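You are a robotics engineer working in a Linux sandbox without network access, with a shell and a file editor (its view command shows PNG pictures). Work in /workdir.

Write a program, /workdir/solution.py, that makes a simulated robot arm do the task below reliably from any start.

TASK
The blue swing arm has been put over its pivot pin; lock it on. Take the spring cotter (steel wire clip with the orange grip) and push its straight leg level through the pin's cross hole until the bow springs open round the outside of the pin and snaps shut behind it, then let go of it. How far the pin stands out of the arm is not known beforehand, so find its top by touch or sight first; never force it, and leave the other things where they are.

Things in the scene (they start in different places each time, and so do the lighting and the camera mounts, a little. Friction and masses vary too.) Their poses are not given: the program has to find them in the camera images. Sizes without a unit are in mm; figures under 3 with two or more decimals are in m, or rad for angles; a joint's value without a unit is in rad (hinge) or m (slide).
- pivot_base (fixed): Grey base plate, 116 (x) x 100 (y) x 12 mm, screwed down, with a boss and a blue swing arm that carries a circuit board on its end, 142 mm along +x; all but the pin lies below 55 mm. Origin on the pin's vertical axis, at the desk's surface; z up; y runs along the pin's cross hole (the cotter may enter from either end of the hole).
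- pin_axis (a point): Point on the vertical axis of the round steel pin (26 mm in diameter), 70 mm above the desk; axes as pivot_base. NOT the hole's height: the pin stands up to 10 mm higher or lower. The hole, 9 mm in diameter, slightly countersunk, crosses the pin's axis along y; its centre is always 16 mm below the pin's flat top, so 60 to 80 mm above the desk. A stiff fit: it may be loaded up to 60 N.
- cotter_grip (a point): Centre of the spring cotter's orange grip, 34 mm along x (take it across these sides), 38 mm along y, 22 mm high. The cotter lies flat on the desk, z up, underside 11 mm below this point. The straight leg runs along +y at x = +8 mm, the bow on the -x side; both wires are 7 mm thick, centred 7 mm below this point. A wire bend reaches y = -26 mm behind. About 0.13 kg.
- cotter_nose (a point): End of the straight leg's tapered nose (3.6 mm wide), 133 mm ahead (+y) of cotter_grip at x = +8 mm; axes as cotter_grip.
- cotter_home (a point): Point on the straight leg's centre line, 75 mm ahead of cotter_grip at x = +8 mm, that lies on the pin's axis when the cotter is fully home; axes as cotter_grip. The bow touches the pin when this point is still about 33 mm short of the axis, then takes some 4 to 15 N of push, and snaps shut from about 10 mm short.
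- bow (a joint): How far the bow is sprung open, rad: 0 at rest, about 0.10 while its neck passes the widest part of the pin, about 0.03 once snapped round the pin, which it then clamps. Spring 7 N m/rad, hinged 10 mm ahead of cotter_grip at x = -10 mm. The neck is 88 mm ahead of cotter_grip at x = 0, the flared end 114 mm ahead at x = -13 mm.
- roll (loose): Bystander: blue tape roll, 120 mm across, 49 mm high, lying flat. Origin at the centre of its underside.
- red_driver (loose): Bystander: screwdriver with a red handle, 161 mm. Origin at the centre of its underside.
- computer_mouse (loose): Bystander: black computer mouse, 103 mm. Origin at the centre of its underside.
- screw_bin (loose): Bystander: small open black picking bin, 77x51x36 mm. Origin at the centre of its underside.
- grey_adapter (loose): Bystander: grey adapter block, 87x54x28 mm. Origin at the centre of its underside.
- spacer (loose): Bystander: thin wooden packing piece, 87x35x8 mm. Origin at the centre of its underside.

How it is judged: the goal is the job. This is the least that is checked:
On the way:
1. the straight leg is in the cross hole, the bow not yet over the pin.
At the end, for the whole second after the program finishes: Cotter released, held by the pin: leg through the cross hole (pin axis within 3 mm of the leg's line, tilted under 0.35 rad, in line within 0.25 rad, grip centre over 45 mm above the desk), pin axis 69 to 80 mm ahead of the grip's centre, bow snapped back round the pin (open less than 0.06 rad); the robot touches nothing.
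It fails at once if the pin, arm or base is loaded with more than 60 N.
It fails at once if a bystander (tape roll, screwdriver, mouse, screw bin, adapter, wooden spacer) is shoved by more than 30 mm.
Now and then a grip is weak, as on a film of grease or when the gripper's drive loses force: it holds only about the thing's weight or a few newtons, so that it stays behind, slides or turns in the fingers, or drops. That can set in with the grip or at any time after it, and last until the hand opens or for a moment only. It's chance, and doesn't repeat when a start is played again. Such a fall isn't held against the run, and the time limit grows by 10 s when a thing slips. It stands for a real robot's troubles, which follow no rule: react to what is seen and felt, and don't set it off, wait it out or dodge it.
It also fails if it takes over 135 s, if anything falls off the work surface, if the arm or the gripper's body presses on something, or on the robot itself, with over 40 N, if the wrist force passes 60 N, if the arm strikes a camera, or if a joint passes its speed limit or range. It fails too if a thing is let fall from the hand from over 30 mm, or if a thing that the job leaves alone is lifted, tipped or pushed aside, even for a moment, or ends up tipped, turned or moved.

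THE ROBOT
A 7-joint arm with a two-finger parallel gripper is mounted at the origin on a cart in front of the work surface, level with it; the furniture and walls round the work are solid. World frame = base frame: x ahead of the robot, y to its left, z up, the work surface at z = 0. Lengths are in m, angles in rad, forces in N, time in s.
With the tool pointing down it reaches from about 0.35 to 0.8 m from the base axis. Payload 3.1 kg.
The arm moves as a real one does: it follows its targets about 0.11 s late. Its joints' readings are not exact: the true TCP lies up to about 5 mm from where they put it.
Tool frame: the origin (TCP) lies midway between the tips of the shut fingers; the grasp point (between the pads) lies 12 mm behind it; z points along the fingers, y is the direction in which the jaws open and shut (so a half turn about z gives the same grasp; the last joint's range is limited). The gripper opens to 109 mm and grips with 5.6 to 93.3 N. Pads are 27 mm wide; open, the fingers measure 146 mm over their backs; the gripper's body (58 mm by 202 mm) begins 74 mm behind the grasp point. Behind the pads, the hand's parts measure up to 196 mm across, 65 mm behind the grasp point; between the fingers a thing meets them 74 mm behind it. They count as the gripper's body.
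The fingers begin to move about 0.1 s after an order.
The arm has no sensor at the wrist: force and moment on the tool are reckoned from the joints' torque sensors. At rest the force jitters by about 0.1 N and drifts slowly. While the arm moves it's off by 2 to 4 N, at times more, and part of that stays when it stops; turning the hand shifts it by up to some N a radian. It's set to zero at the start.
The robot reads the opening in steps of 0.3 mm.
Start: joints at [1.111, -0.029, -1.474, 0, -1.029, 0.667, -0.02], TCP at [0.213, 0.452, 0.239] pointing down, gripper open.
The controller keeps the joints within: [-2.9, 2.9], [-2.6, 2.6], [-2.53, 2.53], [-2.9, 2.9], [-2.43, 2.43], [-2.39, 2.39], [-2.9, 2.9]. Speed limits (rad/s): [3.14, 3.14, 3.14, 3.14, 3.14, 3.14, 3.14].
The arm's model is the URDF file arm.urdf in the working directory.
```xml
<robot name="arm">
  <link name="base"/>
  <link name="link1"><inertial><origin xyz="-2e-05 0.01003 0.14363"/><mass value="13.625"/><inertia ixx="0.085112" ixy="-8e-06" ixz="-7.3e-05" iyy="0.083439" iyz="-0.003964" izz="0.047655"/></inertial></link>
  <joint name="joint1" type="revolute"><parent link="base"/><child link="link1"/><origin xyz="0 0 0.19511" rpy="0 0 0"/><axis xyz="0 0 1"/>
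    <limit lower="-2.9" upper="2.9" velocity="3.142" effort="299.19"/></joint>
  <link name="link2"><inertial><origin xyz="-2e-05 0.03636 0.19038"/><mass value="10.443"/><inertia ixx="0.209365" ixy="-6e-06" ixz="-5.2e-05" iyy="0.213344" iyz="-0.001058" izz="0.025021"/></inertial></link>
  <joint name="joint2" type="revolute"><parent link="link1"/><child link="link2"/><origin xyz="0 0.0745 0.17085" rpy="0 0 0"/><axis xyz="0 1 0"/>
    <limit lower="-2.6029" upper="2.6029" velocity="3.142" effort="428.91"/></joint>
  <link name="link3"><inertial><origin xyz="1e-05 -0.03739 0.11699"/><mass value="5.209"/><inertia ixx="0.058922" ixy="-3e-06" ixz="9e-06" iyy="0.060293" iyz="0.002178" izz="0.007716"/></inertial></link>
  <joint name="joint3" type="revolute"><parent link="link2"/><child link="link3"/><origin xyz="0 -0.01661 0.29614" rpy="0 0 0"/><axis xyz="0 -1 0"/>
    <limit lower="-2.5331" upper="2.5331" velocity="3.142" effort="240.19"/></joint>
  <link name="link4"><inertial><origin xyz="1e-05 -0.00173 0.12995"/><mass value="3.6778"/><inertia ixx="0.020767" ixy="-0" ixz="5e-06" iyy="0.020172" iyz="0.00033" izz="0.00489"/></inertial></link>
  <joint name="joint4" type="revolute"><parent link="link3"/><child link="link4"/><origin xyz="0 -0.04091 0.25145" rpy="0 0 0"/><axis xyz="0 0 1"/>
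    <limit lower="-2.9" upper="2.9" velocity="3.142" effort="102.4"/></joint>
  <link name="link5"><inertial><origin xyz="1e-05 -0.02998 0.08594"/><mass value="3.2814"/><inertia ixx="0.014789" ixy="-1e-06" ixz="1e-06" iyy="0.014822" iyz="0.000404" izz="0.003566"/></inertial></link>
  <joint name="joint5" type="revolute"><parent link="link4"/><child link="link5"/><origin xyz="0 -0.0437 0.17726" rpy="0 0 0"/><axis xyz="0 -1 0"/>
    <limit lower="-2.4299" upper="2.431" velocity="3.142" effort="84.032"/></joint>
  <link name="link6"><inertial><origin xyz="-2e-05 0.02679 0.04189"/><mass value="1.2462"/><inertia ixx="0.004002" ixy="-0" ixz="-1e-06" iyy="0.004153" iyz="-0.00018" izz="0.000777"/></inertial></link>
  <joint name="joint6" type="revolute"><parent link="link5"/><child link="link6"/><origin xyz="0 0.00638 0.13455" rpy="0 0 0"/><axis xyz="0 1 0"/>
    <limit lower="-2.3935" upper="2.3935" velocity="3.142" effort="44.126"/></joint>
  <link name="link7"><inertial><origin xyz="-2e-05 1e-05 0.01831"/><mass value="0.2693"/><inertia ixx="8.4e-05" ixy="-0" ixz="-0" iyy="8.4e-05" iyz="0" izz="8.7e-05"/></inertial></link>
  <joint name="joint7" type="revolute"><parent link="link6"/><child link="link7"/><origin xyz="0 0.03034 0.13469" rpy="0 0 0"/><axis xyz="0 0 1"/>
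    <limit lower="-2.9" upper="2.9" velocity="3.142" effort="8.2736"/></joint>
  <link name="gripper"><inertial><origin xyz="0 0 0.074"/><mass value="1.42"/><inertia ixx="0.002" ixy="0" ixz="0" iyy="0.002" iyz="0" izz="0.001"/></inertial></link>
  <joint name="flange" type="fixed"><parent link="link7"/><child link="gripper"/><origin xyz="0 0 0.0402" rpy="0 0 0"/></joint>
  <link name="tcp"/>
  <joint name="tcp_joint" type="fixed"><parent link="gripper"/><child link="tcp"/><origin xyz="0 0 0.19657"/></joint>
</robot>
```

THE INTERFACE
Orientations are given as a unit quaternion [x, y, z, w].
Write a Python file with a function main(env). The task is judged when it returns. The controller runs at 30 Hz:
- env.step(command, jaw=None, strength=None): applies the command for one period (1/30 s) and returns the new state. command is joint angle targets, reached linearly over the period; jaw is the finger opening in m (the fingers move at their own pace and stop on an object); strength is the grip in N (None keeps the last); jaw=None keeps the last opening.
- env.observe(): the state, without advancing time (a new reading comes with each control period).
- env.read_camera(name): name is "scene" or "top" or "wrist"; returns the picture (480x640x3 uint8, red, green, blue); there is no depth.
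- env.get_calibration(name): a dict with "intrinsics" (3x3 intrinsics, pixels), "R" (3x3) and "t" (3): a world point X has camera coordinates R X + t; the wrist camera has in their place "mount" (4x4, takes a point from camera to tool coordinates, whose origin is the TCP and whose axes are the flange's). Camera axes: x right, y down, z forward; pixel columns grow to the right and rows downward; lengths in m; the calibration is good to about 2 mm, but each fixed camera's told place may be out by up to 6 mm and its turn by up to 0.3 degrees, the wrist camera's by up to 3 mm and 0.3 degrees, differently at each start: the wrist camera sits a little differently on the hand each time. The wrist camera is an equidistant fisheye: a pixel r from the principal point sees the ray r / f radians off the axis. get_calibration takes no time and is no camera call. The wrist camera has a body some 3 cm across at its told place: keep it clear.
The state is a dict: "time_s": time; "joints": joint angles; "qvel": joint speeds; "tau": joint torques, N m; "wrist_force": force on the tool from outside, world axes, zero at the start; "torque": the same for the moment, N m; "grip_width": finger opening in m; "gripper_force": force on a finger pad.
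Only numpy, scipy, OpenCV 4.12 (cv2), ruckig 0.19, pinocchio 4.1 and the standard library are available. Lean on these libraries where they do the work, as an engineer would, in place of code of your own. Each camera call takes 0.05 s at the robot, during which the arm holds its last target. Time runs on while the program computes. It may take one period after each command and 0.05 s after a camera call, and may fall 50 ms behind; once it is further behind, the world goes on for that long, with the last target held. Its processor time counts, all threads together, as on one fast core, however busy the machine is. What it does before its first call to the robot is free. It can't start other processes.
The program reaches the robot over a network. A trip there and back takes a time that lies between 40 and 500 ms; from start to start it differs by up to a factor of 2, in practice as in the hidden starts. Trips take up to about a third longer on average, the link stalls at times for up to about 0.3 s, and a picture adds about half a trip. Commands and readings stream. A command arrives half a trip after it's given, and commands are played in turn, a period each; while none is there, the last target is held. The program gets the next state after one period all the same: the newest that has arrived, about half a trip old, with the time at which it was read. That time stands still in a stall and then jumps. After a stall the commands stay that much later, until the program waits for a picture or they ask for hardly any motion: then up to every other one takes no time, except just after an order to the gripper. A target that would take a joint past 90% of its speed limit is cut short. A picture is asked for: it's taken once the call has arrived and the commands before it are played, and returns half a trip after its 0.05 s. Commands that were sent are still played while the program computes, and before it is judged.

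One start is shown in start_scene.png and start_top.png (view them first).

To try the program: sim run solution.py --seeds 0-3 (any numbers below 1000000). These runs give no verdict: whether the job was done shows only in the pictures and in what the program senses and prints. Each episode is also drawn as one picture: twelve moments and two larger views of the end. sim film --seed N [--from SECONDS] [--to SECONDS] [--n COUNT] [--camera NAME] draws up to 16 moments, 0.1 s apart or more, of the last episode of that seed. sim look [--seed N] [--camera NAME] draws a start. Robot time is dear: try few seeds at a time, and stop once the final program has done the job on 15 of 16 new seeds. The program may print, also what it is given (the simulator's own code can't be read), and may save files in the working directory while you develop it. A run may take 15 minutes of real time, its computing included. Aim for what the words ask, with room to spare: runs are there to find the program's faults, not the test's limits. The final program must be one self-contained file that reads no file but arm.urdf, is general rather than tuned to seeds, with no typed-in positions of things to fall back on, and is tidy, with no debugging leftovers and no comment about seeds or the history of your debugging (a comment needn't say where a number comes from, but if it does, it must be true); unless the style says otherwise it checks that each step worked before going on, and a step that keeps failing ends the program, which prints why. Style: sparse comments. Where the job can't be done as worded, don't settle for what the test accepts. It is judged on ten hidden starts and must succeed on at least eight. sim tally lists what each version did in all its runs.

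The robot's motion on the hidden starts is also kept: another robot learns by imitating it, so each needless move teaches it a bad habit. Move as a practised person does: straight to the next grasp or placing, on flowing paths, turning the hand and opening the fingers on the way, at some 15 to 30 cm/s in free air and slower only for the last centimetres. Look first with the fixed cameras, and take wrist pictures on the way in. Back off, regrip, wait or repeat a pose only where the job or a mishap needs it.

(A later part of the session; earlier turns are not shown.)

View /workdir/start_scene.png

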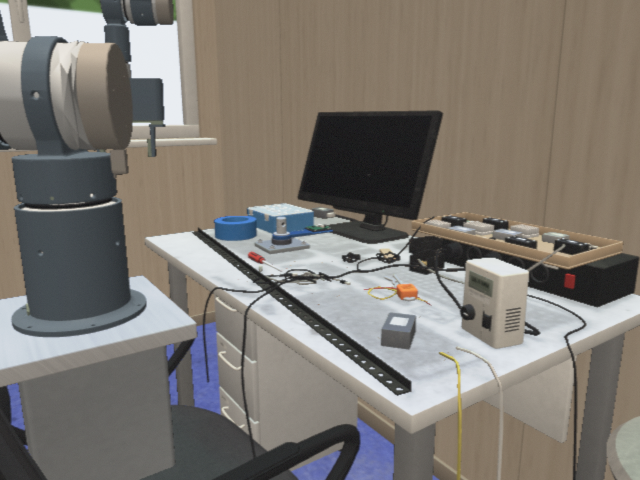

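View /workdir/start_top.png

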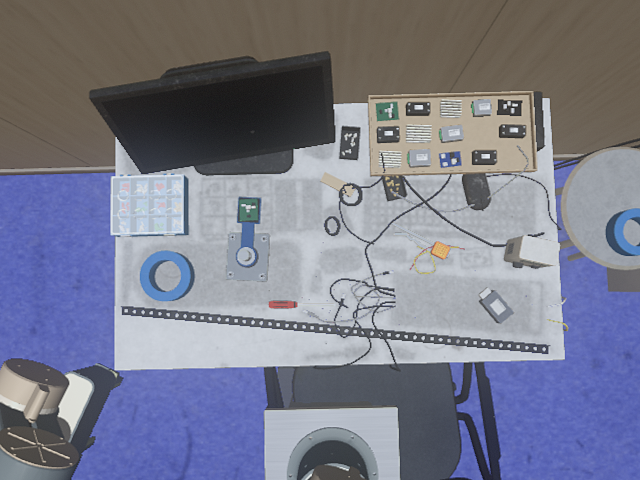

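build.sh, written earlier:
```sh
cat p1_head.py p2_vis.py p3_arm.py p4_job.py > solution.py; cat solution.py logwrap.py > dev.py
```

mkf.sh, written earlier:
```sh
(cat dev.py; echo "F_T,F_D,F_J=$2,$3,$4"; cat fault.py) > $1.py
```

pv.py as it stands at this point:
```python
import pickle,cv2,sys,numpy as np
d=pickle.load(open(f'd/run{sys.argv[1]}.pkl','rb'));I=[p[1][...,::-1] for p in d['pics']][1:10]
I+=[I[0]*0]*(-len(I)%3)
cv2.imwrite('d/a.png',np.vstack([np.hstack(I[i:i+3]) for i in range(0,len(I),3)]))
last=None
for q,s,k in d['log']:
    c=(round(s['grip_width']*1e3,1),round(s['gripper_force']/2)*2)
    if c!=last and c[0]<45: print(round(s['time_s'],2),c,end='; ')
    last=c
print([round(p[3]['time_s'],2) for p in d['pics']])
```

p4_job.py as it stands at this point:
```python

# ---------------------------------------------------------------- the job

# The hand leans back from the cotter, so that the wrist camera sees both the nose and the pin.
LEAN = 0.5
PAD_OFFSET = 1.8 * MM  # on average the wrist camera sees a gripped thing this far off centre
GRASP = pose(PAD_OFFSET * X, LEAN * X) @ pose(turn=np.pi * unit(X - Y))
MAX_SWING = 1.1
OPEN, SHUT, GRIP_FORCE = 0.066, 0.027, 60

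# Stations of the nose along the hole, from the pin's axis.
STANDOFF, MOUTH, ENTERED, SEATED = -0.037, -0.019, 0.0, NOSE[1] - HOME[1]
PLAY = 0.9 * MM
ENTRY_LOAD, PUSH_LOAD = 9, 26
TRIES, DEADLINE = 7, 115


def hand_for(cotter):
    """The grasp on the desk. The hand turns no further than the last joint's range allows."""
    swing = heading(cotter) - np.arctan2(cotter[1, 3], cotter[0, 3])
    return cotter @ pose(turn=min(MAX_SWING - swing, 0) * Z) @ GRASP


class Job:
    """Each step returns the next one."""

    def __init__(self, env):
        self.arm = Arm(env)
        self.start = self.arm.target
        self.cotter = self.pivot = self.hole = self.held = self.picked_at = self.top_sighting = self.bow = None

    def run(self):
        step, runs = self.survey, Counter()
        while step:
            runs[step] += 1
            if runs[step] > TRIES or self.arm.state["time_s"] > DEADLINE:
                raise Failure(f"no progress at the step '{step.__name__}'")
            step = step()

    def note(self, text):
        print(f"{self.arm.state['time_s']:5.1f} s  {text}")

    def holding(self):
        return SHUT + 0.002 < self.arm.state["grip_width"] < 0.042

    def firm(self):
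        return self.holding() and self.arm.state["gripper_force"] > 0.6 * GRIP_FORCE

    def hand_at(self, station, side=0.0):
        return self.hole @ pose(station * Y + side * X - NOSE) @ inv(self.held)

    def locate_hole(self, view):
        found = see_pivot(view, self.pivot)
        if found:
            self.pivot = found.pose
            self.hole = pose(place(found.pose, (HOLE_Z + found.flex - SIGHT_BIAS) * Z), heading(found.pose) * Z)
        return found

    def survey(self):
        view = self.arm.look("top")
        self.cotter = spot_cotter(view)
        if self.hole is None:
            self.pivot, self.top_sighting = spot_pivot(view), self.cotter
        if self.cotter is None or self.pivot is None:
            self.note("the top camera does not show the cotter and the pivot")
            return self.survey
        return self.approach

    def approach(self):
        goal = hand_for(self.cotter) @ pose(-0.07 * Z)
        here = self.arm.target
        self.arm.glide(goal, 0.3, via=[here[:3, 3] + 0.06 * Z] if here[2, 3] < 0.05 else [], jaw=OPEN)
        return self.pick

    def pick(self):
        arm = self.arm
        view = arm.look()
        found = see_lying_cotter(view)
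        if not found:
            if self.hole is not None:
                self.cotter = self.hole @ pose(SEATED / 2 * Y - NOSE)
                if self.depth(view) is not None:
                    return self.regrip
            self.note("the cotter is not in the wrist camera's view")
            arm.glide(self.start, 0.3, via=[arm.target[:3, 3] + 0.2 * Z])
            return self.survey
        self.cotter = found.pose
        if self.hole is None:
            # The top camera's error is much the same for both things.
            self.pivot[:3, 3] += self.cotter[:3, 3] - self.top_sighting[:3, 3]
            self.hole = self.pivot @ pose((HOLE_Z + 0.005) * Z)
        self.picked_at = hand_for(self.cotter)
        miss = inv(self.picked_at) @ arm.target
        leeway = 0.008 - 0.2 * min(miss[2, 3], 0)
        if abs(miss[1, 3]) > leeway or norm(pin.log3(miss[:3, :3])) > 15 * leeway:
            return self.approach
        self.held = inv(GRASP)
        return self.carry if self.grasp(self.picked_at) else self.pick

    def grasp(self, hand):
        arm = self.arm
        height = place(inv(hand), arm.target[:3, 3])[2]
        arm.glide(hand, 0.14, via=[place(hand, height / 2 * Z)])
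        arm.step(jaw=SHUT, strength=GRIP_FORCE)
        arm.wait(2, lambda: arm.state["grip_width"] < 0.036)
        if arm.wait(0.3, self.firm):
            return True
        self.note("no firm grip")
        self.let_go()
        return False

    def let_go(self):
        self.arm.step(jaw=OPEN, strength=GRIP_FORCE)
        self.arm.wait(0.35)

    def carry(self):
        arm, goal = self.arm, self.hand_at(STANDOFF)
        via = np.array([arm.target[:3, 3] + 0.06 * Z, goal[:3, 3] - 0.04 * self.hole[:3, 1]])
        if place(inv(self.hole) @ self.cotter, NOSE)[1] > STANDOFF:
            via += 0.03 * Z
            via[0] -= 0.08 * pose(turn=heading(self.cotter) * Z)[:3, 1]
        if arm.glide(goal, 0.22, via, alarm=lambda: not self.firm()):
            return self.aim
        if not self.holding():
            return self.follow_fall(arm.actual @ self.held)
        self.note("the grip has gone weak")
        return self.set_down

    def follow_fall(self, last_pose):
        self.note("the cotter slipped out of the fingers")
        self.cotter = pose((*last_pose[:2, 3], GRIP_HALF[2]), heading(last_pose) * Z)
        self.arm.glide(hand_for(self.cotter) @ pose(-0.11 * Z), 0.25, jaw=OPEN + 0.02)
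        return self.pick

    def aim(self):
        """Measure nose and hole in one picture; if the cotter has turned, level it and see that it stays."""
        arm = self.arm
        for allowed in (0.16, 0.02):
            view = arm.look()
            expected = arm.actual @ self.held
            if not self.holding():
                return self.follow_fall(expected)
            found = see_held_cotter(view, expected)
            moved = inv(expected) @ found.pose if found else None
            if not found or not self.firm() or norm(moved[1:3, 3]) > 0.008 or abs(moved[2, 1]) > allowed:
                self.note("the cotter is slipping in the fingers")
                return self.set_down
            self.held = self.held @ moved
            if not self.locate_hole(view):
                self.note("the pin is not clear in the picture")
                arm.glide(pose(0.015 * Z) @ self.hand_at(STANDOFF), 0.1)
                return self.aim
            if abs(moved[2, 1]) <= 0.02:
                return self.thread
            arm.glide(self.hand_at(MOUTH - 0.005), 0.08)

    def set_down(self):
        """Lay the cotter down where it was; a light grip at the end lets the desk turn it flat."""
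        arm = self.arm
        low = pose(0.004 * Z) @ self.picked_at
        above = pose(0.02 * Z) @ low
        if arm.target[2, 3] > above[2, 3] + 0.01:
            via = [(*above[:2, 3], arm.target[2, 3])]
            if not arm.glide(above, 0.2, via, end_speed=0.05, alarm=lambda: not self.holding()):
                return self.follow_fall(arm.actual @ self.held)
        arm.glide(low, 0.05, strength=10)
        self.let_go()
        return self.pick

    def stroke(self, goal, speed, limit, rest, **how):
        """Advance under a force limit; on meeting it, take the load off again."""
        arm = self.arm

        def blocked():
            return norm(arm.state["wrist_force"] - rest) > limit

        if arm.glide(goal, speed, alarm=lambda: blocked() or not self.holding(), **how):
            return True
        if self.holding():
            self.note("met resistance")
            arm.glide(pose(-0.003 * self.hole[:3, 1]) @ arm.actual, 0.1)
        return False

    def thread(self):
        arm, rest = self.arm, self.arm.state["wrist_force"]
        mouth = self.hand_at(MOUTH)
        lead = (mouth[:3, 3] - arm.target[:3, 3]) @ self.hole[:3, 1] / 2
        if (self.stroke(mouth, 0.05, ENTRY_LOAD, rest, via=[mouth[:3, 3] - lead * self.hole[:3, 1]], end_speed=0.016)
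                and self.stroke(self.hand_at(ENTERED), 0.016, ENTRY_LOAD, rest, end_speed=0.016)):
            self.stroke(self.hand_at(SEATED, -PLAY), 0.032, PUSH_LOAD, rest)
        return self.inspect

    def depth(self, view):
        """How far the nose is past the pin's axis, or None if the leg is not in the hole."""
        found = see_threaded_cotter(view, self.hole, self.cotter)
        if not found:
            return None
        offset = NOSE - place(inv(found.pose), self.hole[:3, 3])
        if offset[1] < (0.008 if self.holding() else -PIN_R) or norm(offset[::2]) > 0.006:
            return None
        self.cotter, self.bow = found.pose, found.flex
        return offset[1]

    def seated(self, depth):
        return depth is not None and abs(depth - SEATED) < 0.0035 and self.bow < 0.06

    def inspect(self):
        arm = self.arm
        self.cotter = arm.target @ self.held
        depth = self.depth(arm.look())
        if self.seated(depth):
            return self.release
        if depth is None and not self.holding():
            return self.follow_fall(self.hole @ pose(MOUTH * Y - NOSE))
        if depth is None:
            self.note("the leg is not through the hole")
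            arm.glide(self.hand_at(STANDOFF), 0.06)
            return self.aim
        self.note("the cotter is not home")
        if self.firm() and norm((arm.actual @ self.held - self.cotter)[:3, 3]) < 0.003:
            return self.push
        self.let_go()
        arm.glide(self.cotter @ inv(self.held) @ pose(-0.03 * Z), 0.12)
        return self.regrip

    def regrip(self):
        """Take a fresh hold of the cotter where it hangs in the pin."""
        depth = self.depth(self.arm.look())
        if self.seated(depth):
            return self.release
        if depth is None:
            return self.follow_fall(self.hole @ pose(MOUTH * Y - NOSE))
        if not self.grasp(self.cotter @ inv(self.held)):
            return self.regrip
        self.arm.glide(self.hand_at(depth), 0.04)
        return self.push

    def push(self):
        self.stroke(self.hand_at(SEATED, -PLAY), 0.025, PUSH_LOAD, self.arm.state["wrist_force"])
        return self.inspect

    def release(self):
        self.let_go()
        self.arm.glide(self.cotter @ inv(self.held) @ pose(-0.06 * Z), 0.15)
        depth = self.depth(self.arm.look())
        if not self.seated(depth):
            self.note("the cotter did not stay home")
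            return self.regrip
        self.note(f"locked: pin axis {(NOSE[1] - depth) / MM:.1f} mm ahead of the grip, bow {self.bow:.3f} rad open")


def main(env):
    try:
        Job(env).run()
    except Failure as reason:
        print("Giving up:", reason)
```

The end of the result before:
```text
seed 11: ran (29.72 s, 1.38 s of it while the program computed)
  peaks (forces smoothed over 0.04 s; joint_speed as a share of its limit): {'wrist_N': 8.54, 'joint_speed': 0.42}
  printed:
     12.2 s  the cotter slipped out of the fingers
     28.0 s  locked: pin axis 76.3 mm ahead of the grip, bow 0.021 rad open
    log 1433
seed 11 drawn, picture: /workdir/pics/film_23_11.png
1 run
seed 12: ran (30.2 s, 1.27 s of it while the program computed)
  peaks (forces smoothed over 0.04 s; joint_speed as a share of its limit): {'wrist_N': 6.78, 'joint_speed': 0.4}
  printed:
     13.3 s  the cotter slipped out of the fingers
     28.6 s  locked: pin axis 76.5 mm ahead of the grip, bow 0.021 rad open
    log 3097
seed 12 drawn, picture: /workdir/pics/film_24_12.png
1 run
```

```bash
cd /workdir; python3 replay.py 1433 3097 | sed 's/np.float64//;s/array//g'; sh mkf.sh fa 3.2 0.25 0.0341; sh mkf.sh fb 5.1 0.6 0.037; sim run fa.py --seeds 13; sim run fb.py --seeds 14
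```

View /workdir/d/a.png

```text
1433 1 4.8 lie  [ 480.66 -189.9     8.42   -0.03    0.01  -26.31] [0.8  1.   0.71] 0.04
1433 2 9.7 held [ 1.35  0.25  0.48 -0.37 -0.07  0.79] (([505.22, 142.9 ,  75.47, -21.7 ]), (10.3), ([0.96, 1.  , 1.  , 0.96])) 60 [0.92 1.   0.8 ] 0.16
1433 3 12.2 held None (([505.77, 142.07,  75.56, -21.78]), (10.2), ([0.96, 1.  , 1.  , 1.  ])) 0 None 0.19
1433 4 14.7 lie  [451.86 -14.8    8.74   5.29   0.08 -11.31] [0.86 1.   0.82] 0.18
1433 5 19.7 held [ 1.61  0.96  1.61 -0.99 -0.21 -0.14] (([505.34, 142.97,  75.47, -21.7 ]), (10.4), ([0.92, 1.  , 1.  , 0.88])) 60 [0.92 0.83 0.79] 0.17
1433 6 25.3 thr  [-0.2 57.4 -1.1] [-0.72  0.84 -0.14] 0.02 [0.61 1.   0.73] 0.12
1433 7 28.0 thr  [ 0.3 56.8  0.1] [ 4.22 -5.41 -1.29] 0.023 [0.65 1.   0.78] 0.13
3097 1 4.8 lie  [ 497.73 -264.88   12.73   -0.04    0.07  -27.25] [0.92 0.97 0.94] 0.04
3097 2 9.9 held [-0.16  0.34 -0.43  0.02  0.07  0.17] (([511.73, 193.55,  78.73, -14.67]), (9.2), ([1.  , 1.  , 0.33, 0.94])) 60 [0.85 1.   0.78] 0.17
3097 3 13.3 thr  None None None None 0.49
3097 4 15.7 lie  [471.25  39.04  11.36   5.68   0.87  -5.26] [0.85 1.   0.65] 0.18
3097 5 20.5 held [ 0.03 -0.36  2.83 -0.57 -0.2  -0.07] (([511.47, 193.74,  78.72, -14.69]), (9.3), ([1.  , 1.  , 0.29, 0.9 ])) 60 [0.81 1.   0.81] 0.18
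3097 6 26.0 thr  [ 0.  57.4 -0.7] [-0.29  0.65 -0.27] 0.02 [0.57 1.   0.85] 0.12
3097 7 28.6 thr  [ 0.3 56.6 -0. ] [ 4.24 -7.56 -1.27] 0.023 [0.77 1.   0.9 ] 0.13
seed 13: ran (60.59 s, 1.31 s of it while the program computed)
  peaks (forces smoothed over 0.04 s; joint_speed as a share of its limit): {'wrist_N': 55.86, 'joint_speed': 0.42}
  printed:
      7.5 s  the grip has gone weak
     10.3 s  the cotter is not in the wrist camera's view
     18.7 s  the cotter is not in the wrist camera's view
     26.9 s  the cotter is not in the wrist camera's view
     35.0 s  the cotter is not in the wrist camera's view
     43.2 s  the cotter is not in the wrist camera's view
     51.5 s  the cotter is not in the wrist camera's view
    Giving up: no progress at the step 'pick'
    log 6781
seed 13 drawn, picture: /workdir/pics/film_25_13.png
1 run
seed 14: ran (33.21 s, 0.83 s of it while the program computed)
  peaks (forces smoothed over 0.04 s; joint_speed as a share of its limit): {'wrist_N': 7.9, 'joint_speed': 0.43}
  printed:
     14.6 s  the cotter slipped out of the fingers
     31.5 s  locked: pin axis 75.4 mm ahead of the grip, bow 0.025 rad open
    log 2084
seed 14 drawn, picture: /workdir/pics/film_26_14.png
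1 run
```

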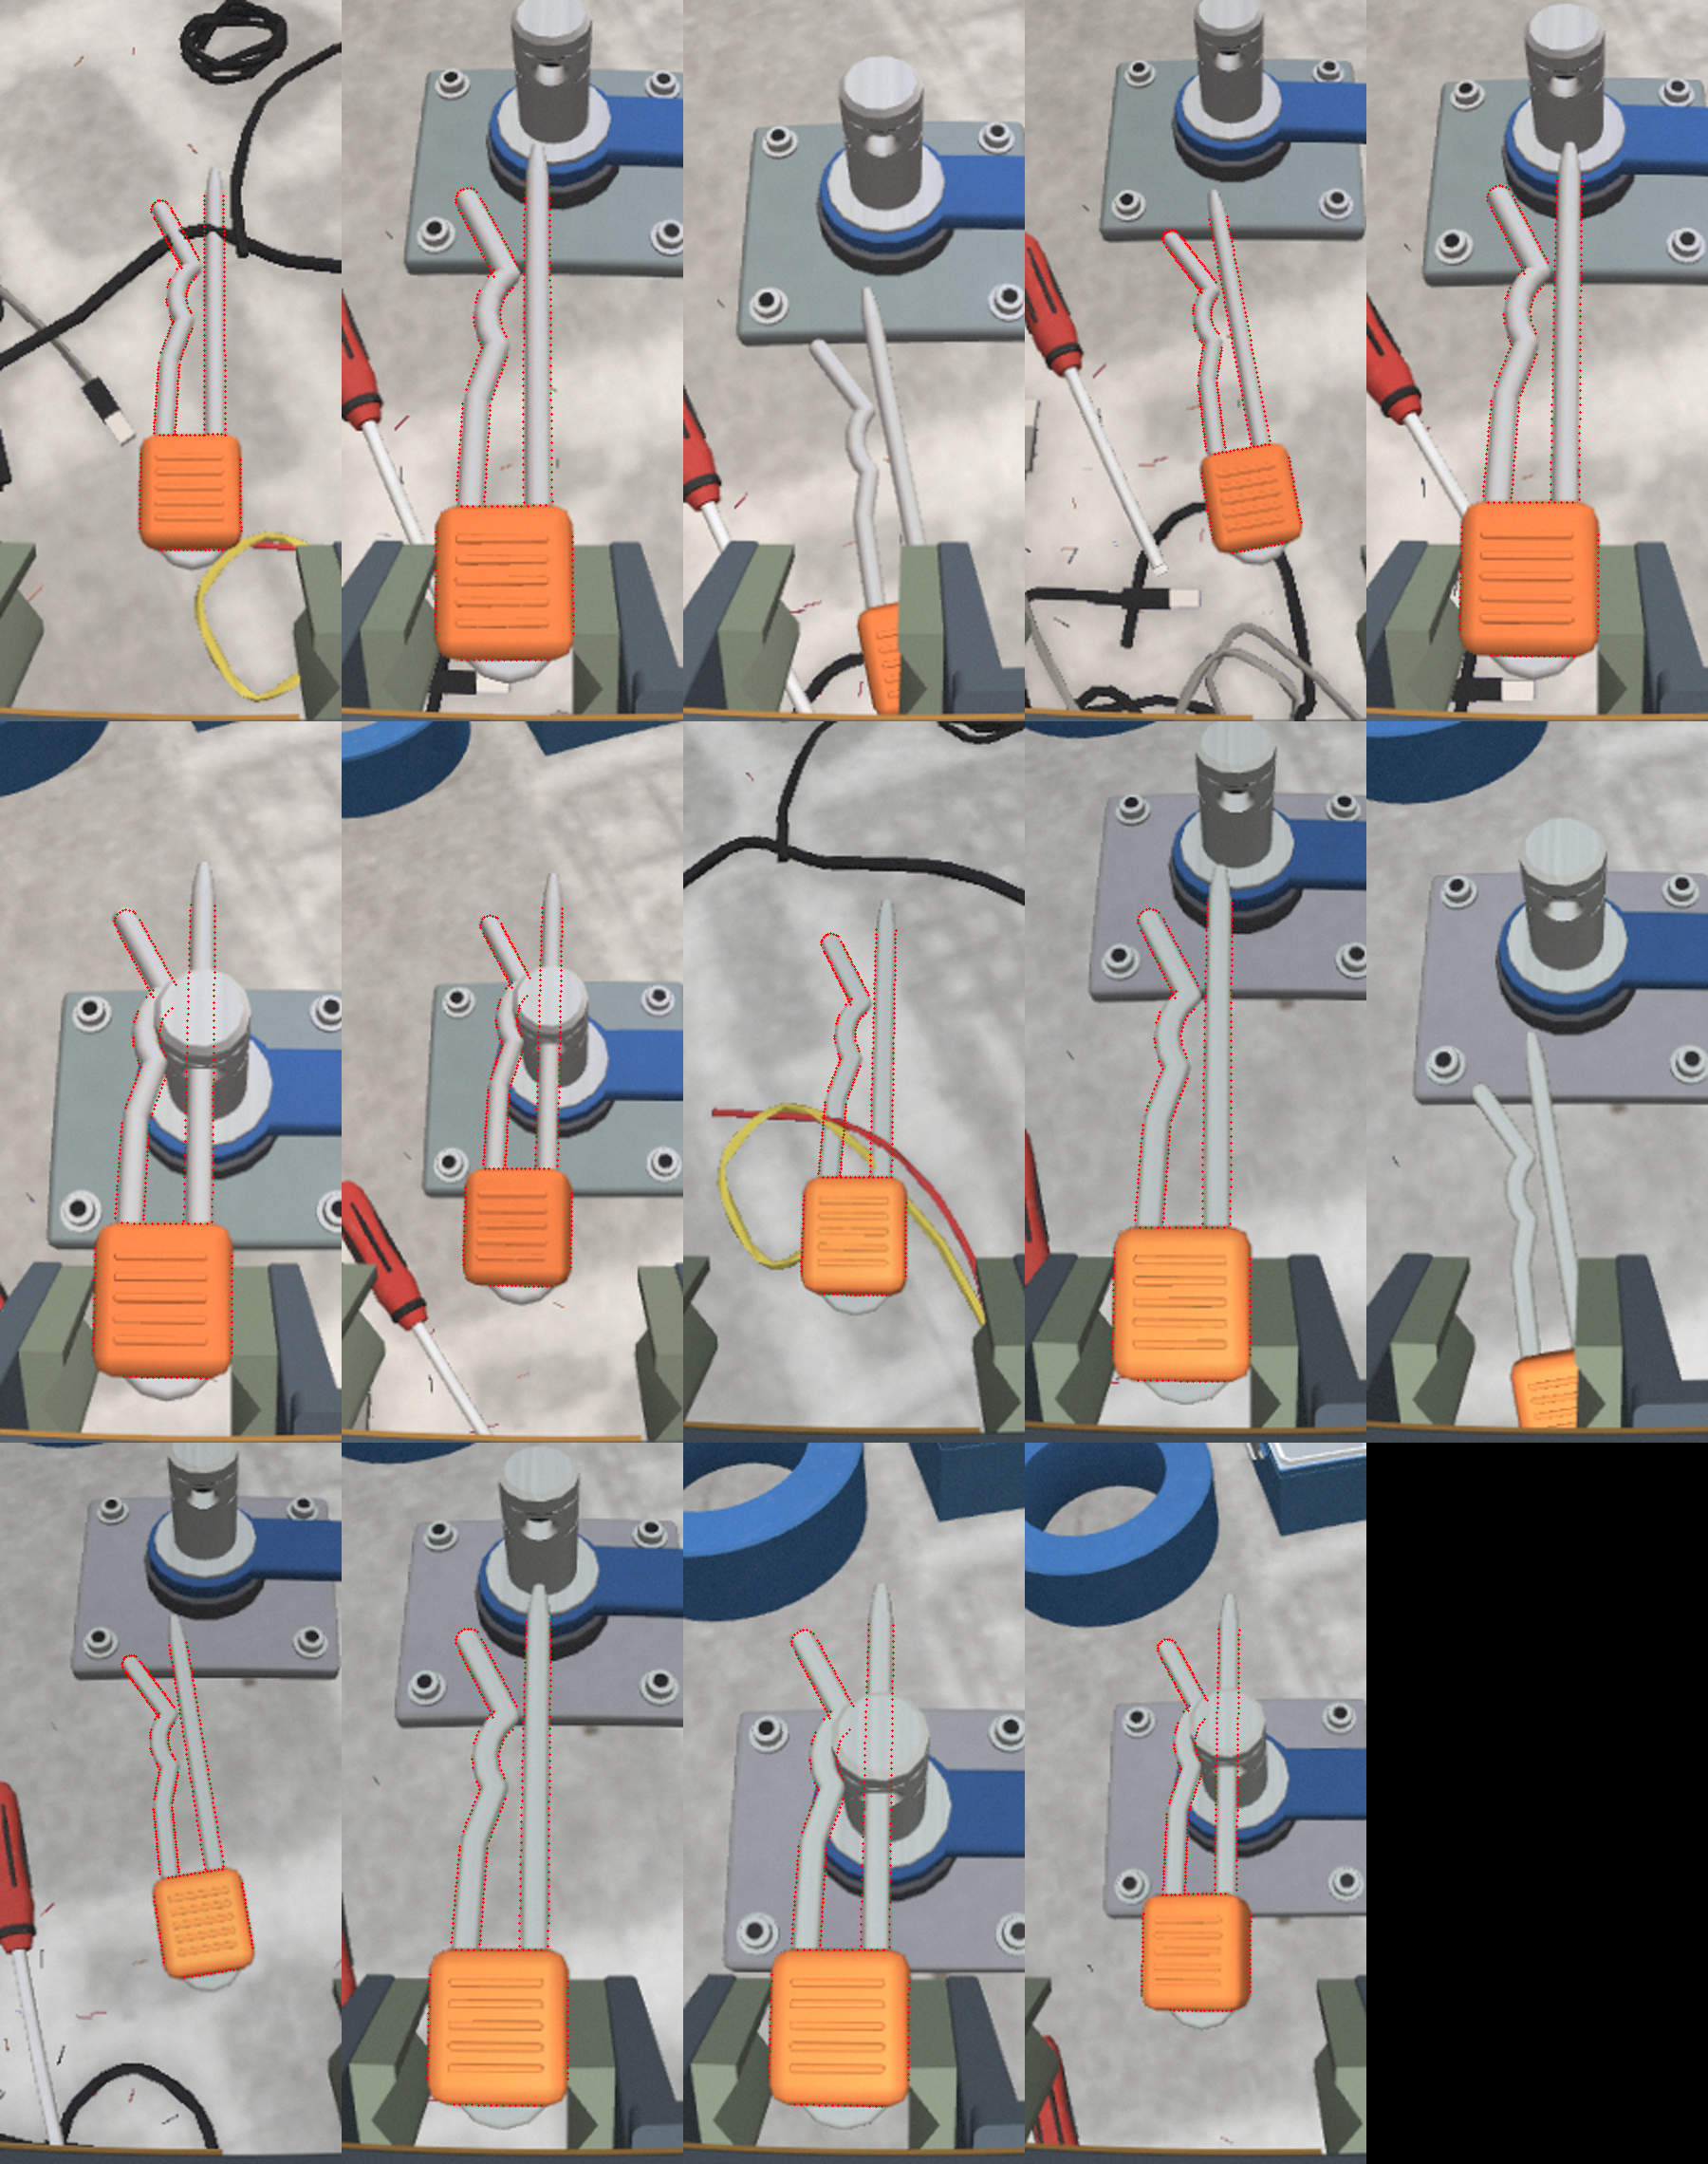

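```bash
cd /workdir; cat > tr.py <<'E'
exec(open('dbg.py').read())
import sys
d=pickle.load(open(f'd/run{sys.argv[1]}.pkl','rb'))
for q,s,k in d['log'][::int(sys.argv[4])]:
    if float(sys.argv[2])<s['time_s']<float(sys.argv[3]): print(round(s['time_s'],2),round(s['gripper_force'],1),round(s['grip_width']*1e3,1),s['wrist_force'].round(1),(fk(s['joints'])[:3,3]*1e3).round(1),(fk(q)[:3,3]*1e3).round(1),k)
E
python3 tr.py 6781 6.8 10.4 2; python3 pv.py 6781 >/dev/null; sim film --seed 13 --from 7 --to 10.2 --n 16 --camera wrist
```

View /workdir/d/a.png

```text
6.82 0.0 47.3 [0.8 0.6 0.9] [ 476.7 -188.1   11.2] [ 476.5 -187.8   11. ] {}
6.88 0.5 34.5 [-0.5  1.   1.1] [ 476.5 -187.9   11.2] [ 476.5 -187.8   11. ] {}
6.95 59.8 33.6 [0.6 1.2 1.1] [ 476.6 -188.    11.2] [ 476.5 -187.8   11. ] {}
7.02 59.8 33.6 [0.7 1.1 1.6] [ 476.6 -188.    11.2] [ 476.5 -187.8   11.2] {}
7.08 59.8 33.6 [0.6 0.9 1.7] [ 476.6 -188.    11.2] [ 476.5 -187.7   12.3] {}
7.15 59.8 33.6 [0.7 0.7 2.7] [ 476.6 -188.    11.2] [ 476.5 -187.5   14.7] {}
7.22 59.8 33.6 [0.3 0.6 2.8] [ 476.6 -188.    11.2] [ 476.6 -186.8   18.8] {}
7.28 59.8 33.6 [0.4 0.5 3.1] [ 476.6 -188.    11.2] [ 476.9 -184.5   24.9] {}
7.35 59.8 33.6 [0.3 0.5 3.2] [ 476.6 -188.    11.2] [ 477.5 -179.6   32.3] {}
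7.42 12.1 33.9 [0.8 0.4 1.9] [ 476.6 -188.    11. ] [ 478.4 -172.8   39.2] {}
7.48 9.6 33.9 [1.1 0.6 1.9] [ 476.5 -188.    10.9] [ 479.  -168.4   42.6] {}
7.55 9.5 33.9 [1.2 0.5 1.8] [ 476.6 -188.    10.9] [ 479.1 -167.5   43.2] {}
7.62 9.5 33.9 [1.  0.2 1.9] [ 476.6 -187.9   10.9] [ 479.1 -167.5   43.2] {}
7.68 9.5 33.9 [ 1.2  0.1 -0.2] [ 476.6 -187.8   10.9] [ 479.1 -167.6   43.1] {}
7.75 9.5 33.9 [ 1.6  0.2 -1.1] [ 475.7 -186.2   12.6] [ 479.1 -167.8   42.8] {}
7.82 9.5 33.9 [ 1.1  1.5 -1.6] [ 475.3 -184.9   16.8] [ 479.  -168.2   42.2] {}
7.88 60.0 33.3 [ 0.1 -0.4 -2.5] [ 476.  -183.7   23.1] [ 478.9 -168.9   41.2] {}
7.95 60.0 33.3 [-0.1 -0.3 -1.7] [ 477.5 -179.9   31.3] [ 478.8 -169.9   39.8] {}
8.02 60.0 33.3 [ 1.   0.3 -0.9] [ 479.5 -173.9   39.4] [ 478.6 -171.3   37.9] {}
8.08 10.0 33.9 [0.4 0.6 0.1] [ 481.  -169.2   44.2] [ 478.4 -172.9   35.7] {}
8.15 10.0 33.9 [ 0.5 -0.1 -0.3] [ 480.9 -167.6   45. ] [ 478.2 -174.6   33.3] {}
8.22 10.0 33.9 [-0.2 -0.9 -1.6] [ 479.9 -167.7   44. ] [ 477.9 -176.5   30.7] {}
8.28 10.0 33.9 [ 0.7 -0.3 -0.2] [ 479.9 -167.5   43.9] [ 477.7 -178.4   28. ] {}
8.35 9.7 33.6 [ 0.6 -0.2  0.2] [ 479.6 -167.7   43.5] [ 477.5 -180.3   25.4] {}
8.42 0.0 28.8 [ 1.5 -0.5  0.7] [ 478.9 -167.8   42.7] [ 477.2 -182.    22.9] {}
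8.48 0.0 27.6 [1.5 0.3 1. ] [ 478.1 -168.1   41.6] [ 477.  -183.7   20.7] {}
8.55 0.0 27.0 [ 1.7 -0.   0.9] [ 478.1 -169.4   39.9] [ 476.8 -185.1   18.7] {}
8.62 0.0 27.0 [ 1.4 -0.1  0.9] [ 478.2 -171.1   38. ] [ 476.7 -186.1   17.2] {}
8.68 0.0 27.0 [ 1.5 -0.6  0.8] [ 478.1 -172.7   35.8] [ 476.6 -186.9   16.1] {}
8.75 0.0 27.0 [ 1.1 -1.4  1.8] [ 477.9 -174.5   33.2] [ 476.5 -187.4   15.5] {}
8.82 0.0 27.0 [ 1.1 -1.   1. ] [ 477.6 -176.3   30.6] [ 476.5 -187.6   15.1] {}
8.88 3.5 27.0 [-0.2  0.   6.3] [ 477.5 -178.    28.1] [ 476.5 -187.7   15. ] {}
8.95 7.7 27.0 [-0.   1.9 16.4] [ 478.1 -178.5   27.6] [ 476.5 -187.8   15. ] {}
9.02 13.1 27.0 [ 0.3  2.5 27.1] [ 479.1 -180.    27.1] [ 476.5 -187.8   15. ] {'jaw': 0.066, 'strength': 60}
9.08 15.5 27.0 [ 0.2  2.3 32.6] [ 480.7 -182.6   26.5] [ 476.5 -187.8   15. ] {}
9.15 19.9 27.0 [-3.7 -0.4 41.4] [ 481.2 -185.    25.9] [ 476.5 -187.8   15. ] {}
9.22 22.7 27.0 [-5.4 -0.2 47.3] [ 481.  -185.6   25.5] [ 476.5 -187.8   15. ] {}
9.28 24.8 27.0 [-6.7 -0.6 51.5] [ 481.  -185.9   25.3] [ 476.5 -187.8   15. ] {}
9.35 26.0 27.0 [-7.7 -0.5 53.4] [ 480.9 -186.2   25.1] [ 476.5 -187.8   15. ] {'jaw': 0.0341, 'strength': 5.6}
9.42 26.6 27.0 [-8.1 -0.5 54.2] [ 480.9 -186.4   25.1] [ 476.5 -187.8   15. ] {'jaw': 0.0341, 'strength': 5.6}
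9.48 26.9 27.0 [-8.5 -0.8 54.9] [ 480.8 -186.5   25. ] [ 476.5 -187.8   15. ] {'jaw': 0.0341, 'strength': 5.6}
9.55 26.8 27.0 [-8.4 -0.6 54.6] [ 480.8 -186.5   25. ] [ 476.5 -187.8   15. ] {'jaw': 0.027, 'strength': 60}
picture: /workdir/pics/part_0_13.png
```

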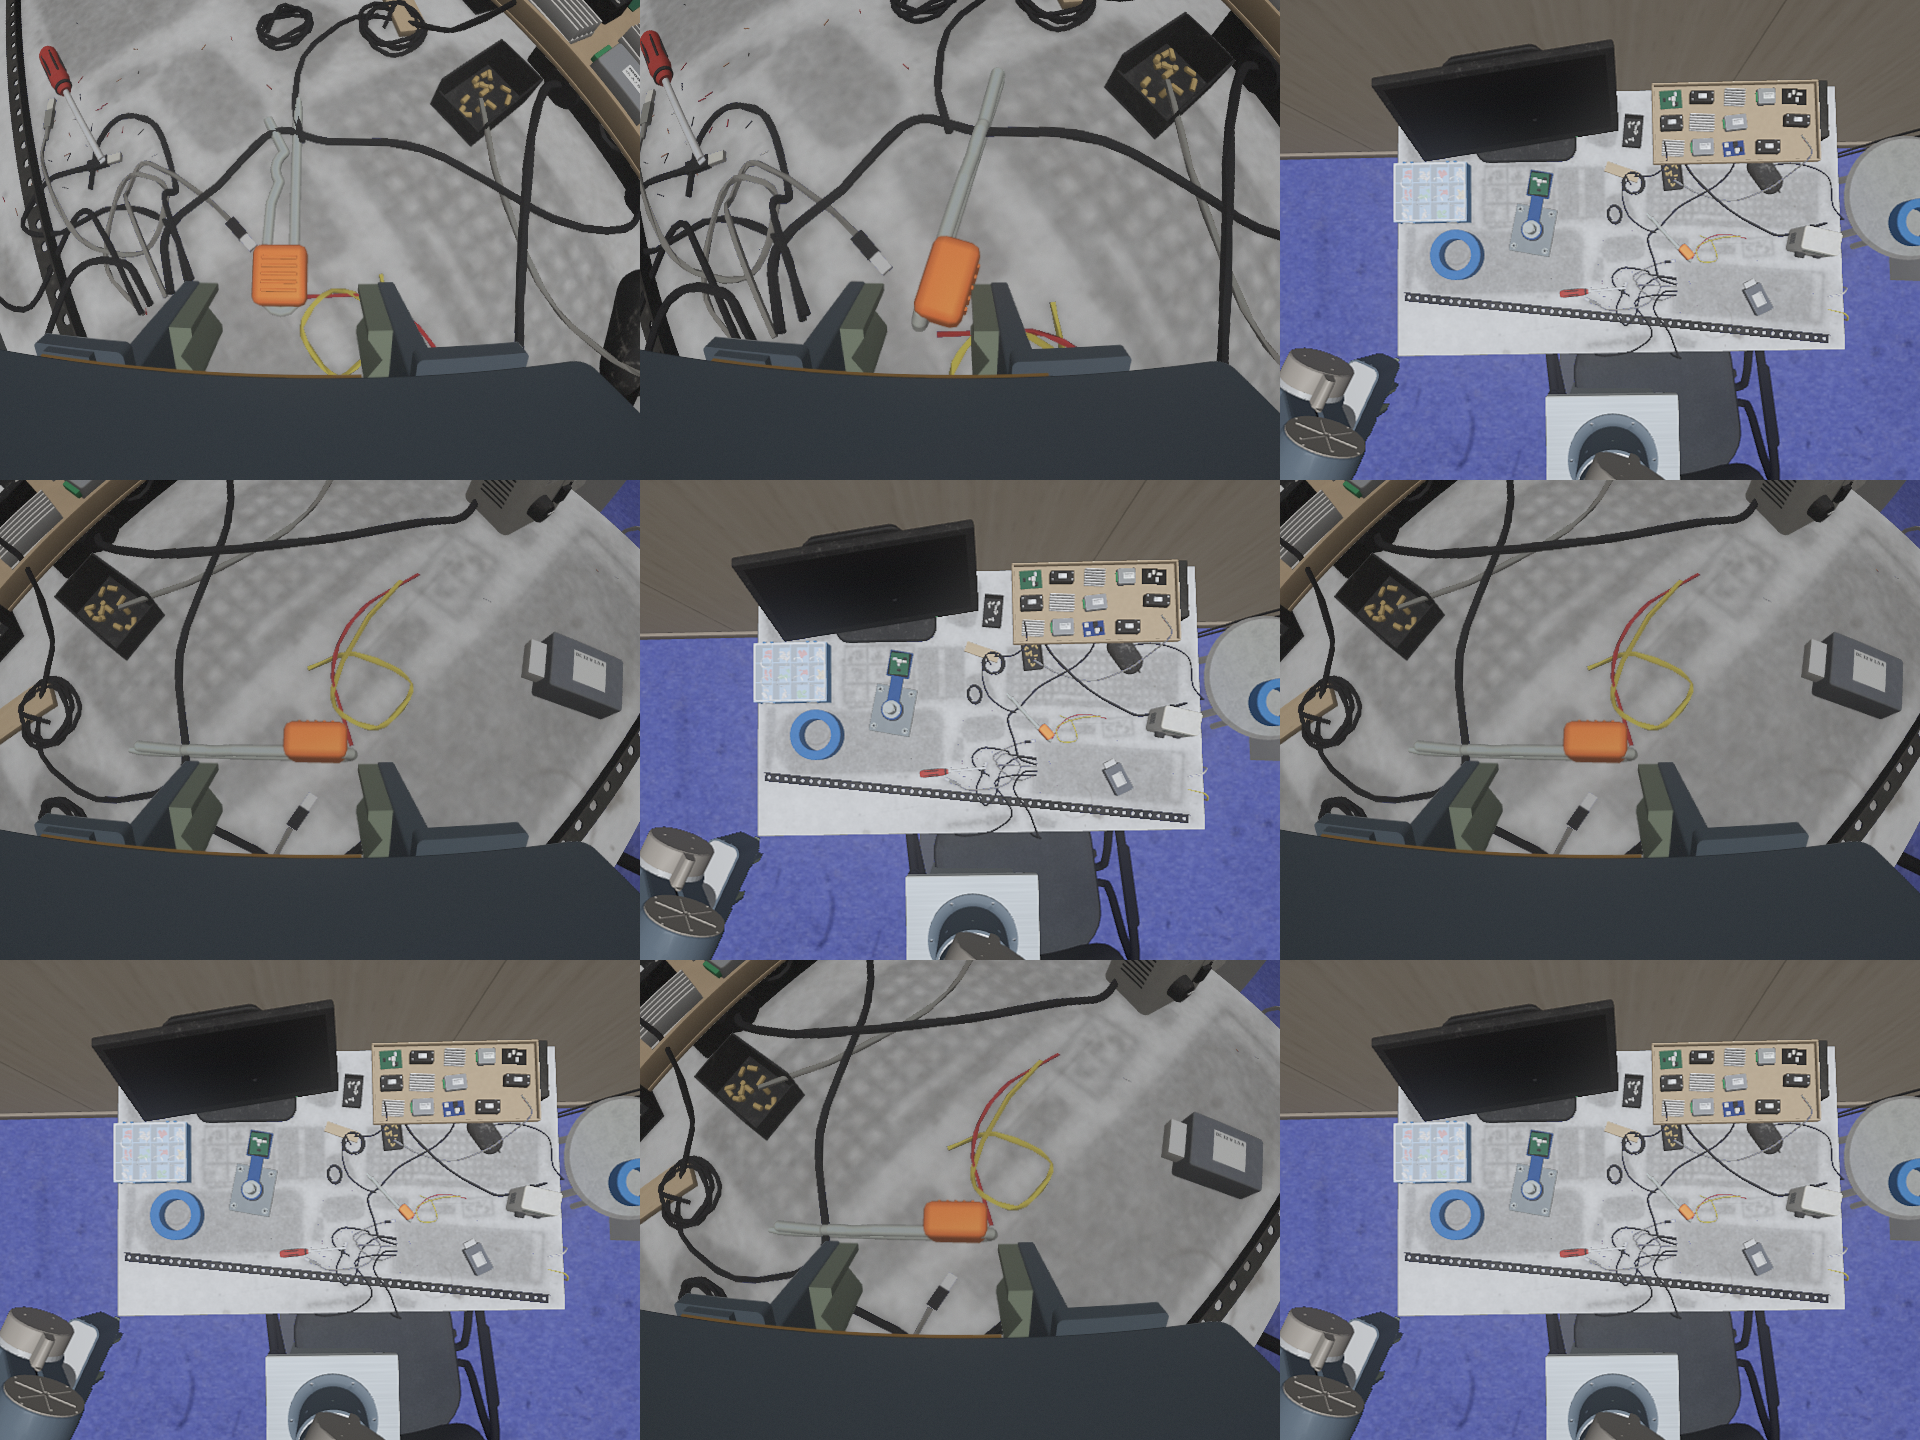

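```bash
cd /workdir; python3 - <<'E'
s=open('p4_job.py').read()
a=s.index("    def set_down");b=s.index("    def stroke")
s=s[:a]+'''    def set_down(self):
        """Return the cotter to where it lay, stopping high enough to clear it if it has already slid out."""
        arm = self.arm
        low = pose(0.015 * Z) @ self.picked_at
        via = [(*low[:2, 3], max(arm.target[2, 3], low[2, 3]))]
        if not arm.glide(low, 0.15, via, alarm=lambda: not self.holding()):
            return self.follow_fall(arm.actual @ self.held)
        self.let_go()
        return self.pick

'''+s[b:]
s=s.replace("OPEN, SHUT, GRIP_FORCE = 0.066, 0.027, 60","WIDE, OPEN, SHUT = 0.07, 0.05, 0.027\nGRIP_FORCE = 60")
s=s.replace("else [], jaw=OPEN)","else [], jaw=WIDE)").replace("jaw=OPEN + 0.02","jaw=WIDE").replace("height / 2 * Z)])","height / 2 * Z)], jaw=OPEN)").replace("jaw=OPEN, strength=GRIP_FORCE)\n        self.arm.wait(0.35)","jaw=OPEN)\n        self.arm.wait(0.3)")
s=s.replace("leeway = 0.008 - 0.2 * min(miss[2, 3], 0)","leeway = 0.006 - 0.25 * min(miss[2, 3], 0)")
s=s.replace("if runs[step] > TRIES or","if runs[step] > (3 if step == self.survey else TRIES) or")
open('p4_job.py','w').write(s)
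E
sh build.sh; sh mkf.sh fa 3.15 0.25 0.0341;  sh mkf.sh fb 1.7 0.25 0.0341; sim run fa.py --seeds 13;sim run fb.py --seeds 15
```

```text
seed 13: ran (30.78 s, 1.27 s of it while the program computed)
  peaks (forces smoothed over 0.04 s; joint_speed as a share of its limit): {'wrist_N': 7.06, 'joint_speed': 0.42}
  printed:
     12.1 s  the cotter slipped out of the fingers
     29.1 s  locked: pin axis 75.6 mm ahead of the grip, bow 0.025 rad open
    log 6781
seed 13 drawn, picture: /workdir/pics/film_27_13.png
1 run
seed 15: ran (26.72 s, 0.78 s of it while the program computed)
  peaks (forces smoothed over 0.04 s; joint_speed as a share of its limit): {'wrist_N': 8.97, 'joint_speed': 0.4}
  printed:
      8.6 s  the cotter slipped out of the fingers
     25.1 s  locked: pin axis 76.0 mm ahead of the grip, bow 0.026 rad open
    log 1396
seed 15 drawn, picture: /workdir/pics/film_28_15.png
1 run
```

```bash
cd /workdir; (cat dev.py; cat <<'E'
_lh=Job.locate_hole;_n=[0]
def lh(s,v):
    r=_lh(s,v);_n[0]+=1
    if _n[0]==1: s.hole=pose(-.009*Z)@s.hole
    return r
Job.locate_hole=lh
E
) > fa.py; (cat dev.py; cat <<'E'
_sh=see_held_cotter;_n=[0]
def see_held_cotter(v,e):
    _n[0]+=1
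    return None if _n[0]==1 else _sh(v,e)
E
) > fb.py; sim run fa.py --seeds 16;sim run fb.py --seeds 17
```

```text
seed 16: ran (29.7 s, 1.08 s of it while the program computed)
  peaks (forces smoothed over 0.04 s; joint_speed as a share of its limit): {'wrist_N': 29.57, 'joint_speed': 0.44}
  printed:
     14.6 s  met resistance
     16.6 s  the leg is not through the hole
     28.0 s  locked: pin axis 75.7 mm ahead of the grip, bow 0.022 rad open
    log 7667
seed 16 drawn, picture: /workdir/pics/film_29_16.png
1 run
seed 17: ran (27.33 s, 0.42 s of it while the program computed)
  peaks (forces smoothed over 0.04 s; joint_speed as a share of its limit): {'wrist_N': 7.05, 'joint_speed': 0.44}
  printed:
      9.6 s  the cotter is slipping in the fingers
     25.7 s  locked: pin axis 76.1 mm ahead of the grip, bow 0.024 rad open
    log 5656
seed 17 drawn, picture: /workdir/pics/film_30_17.png
1 run
```

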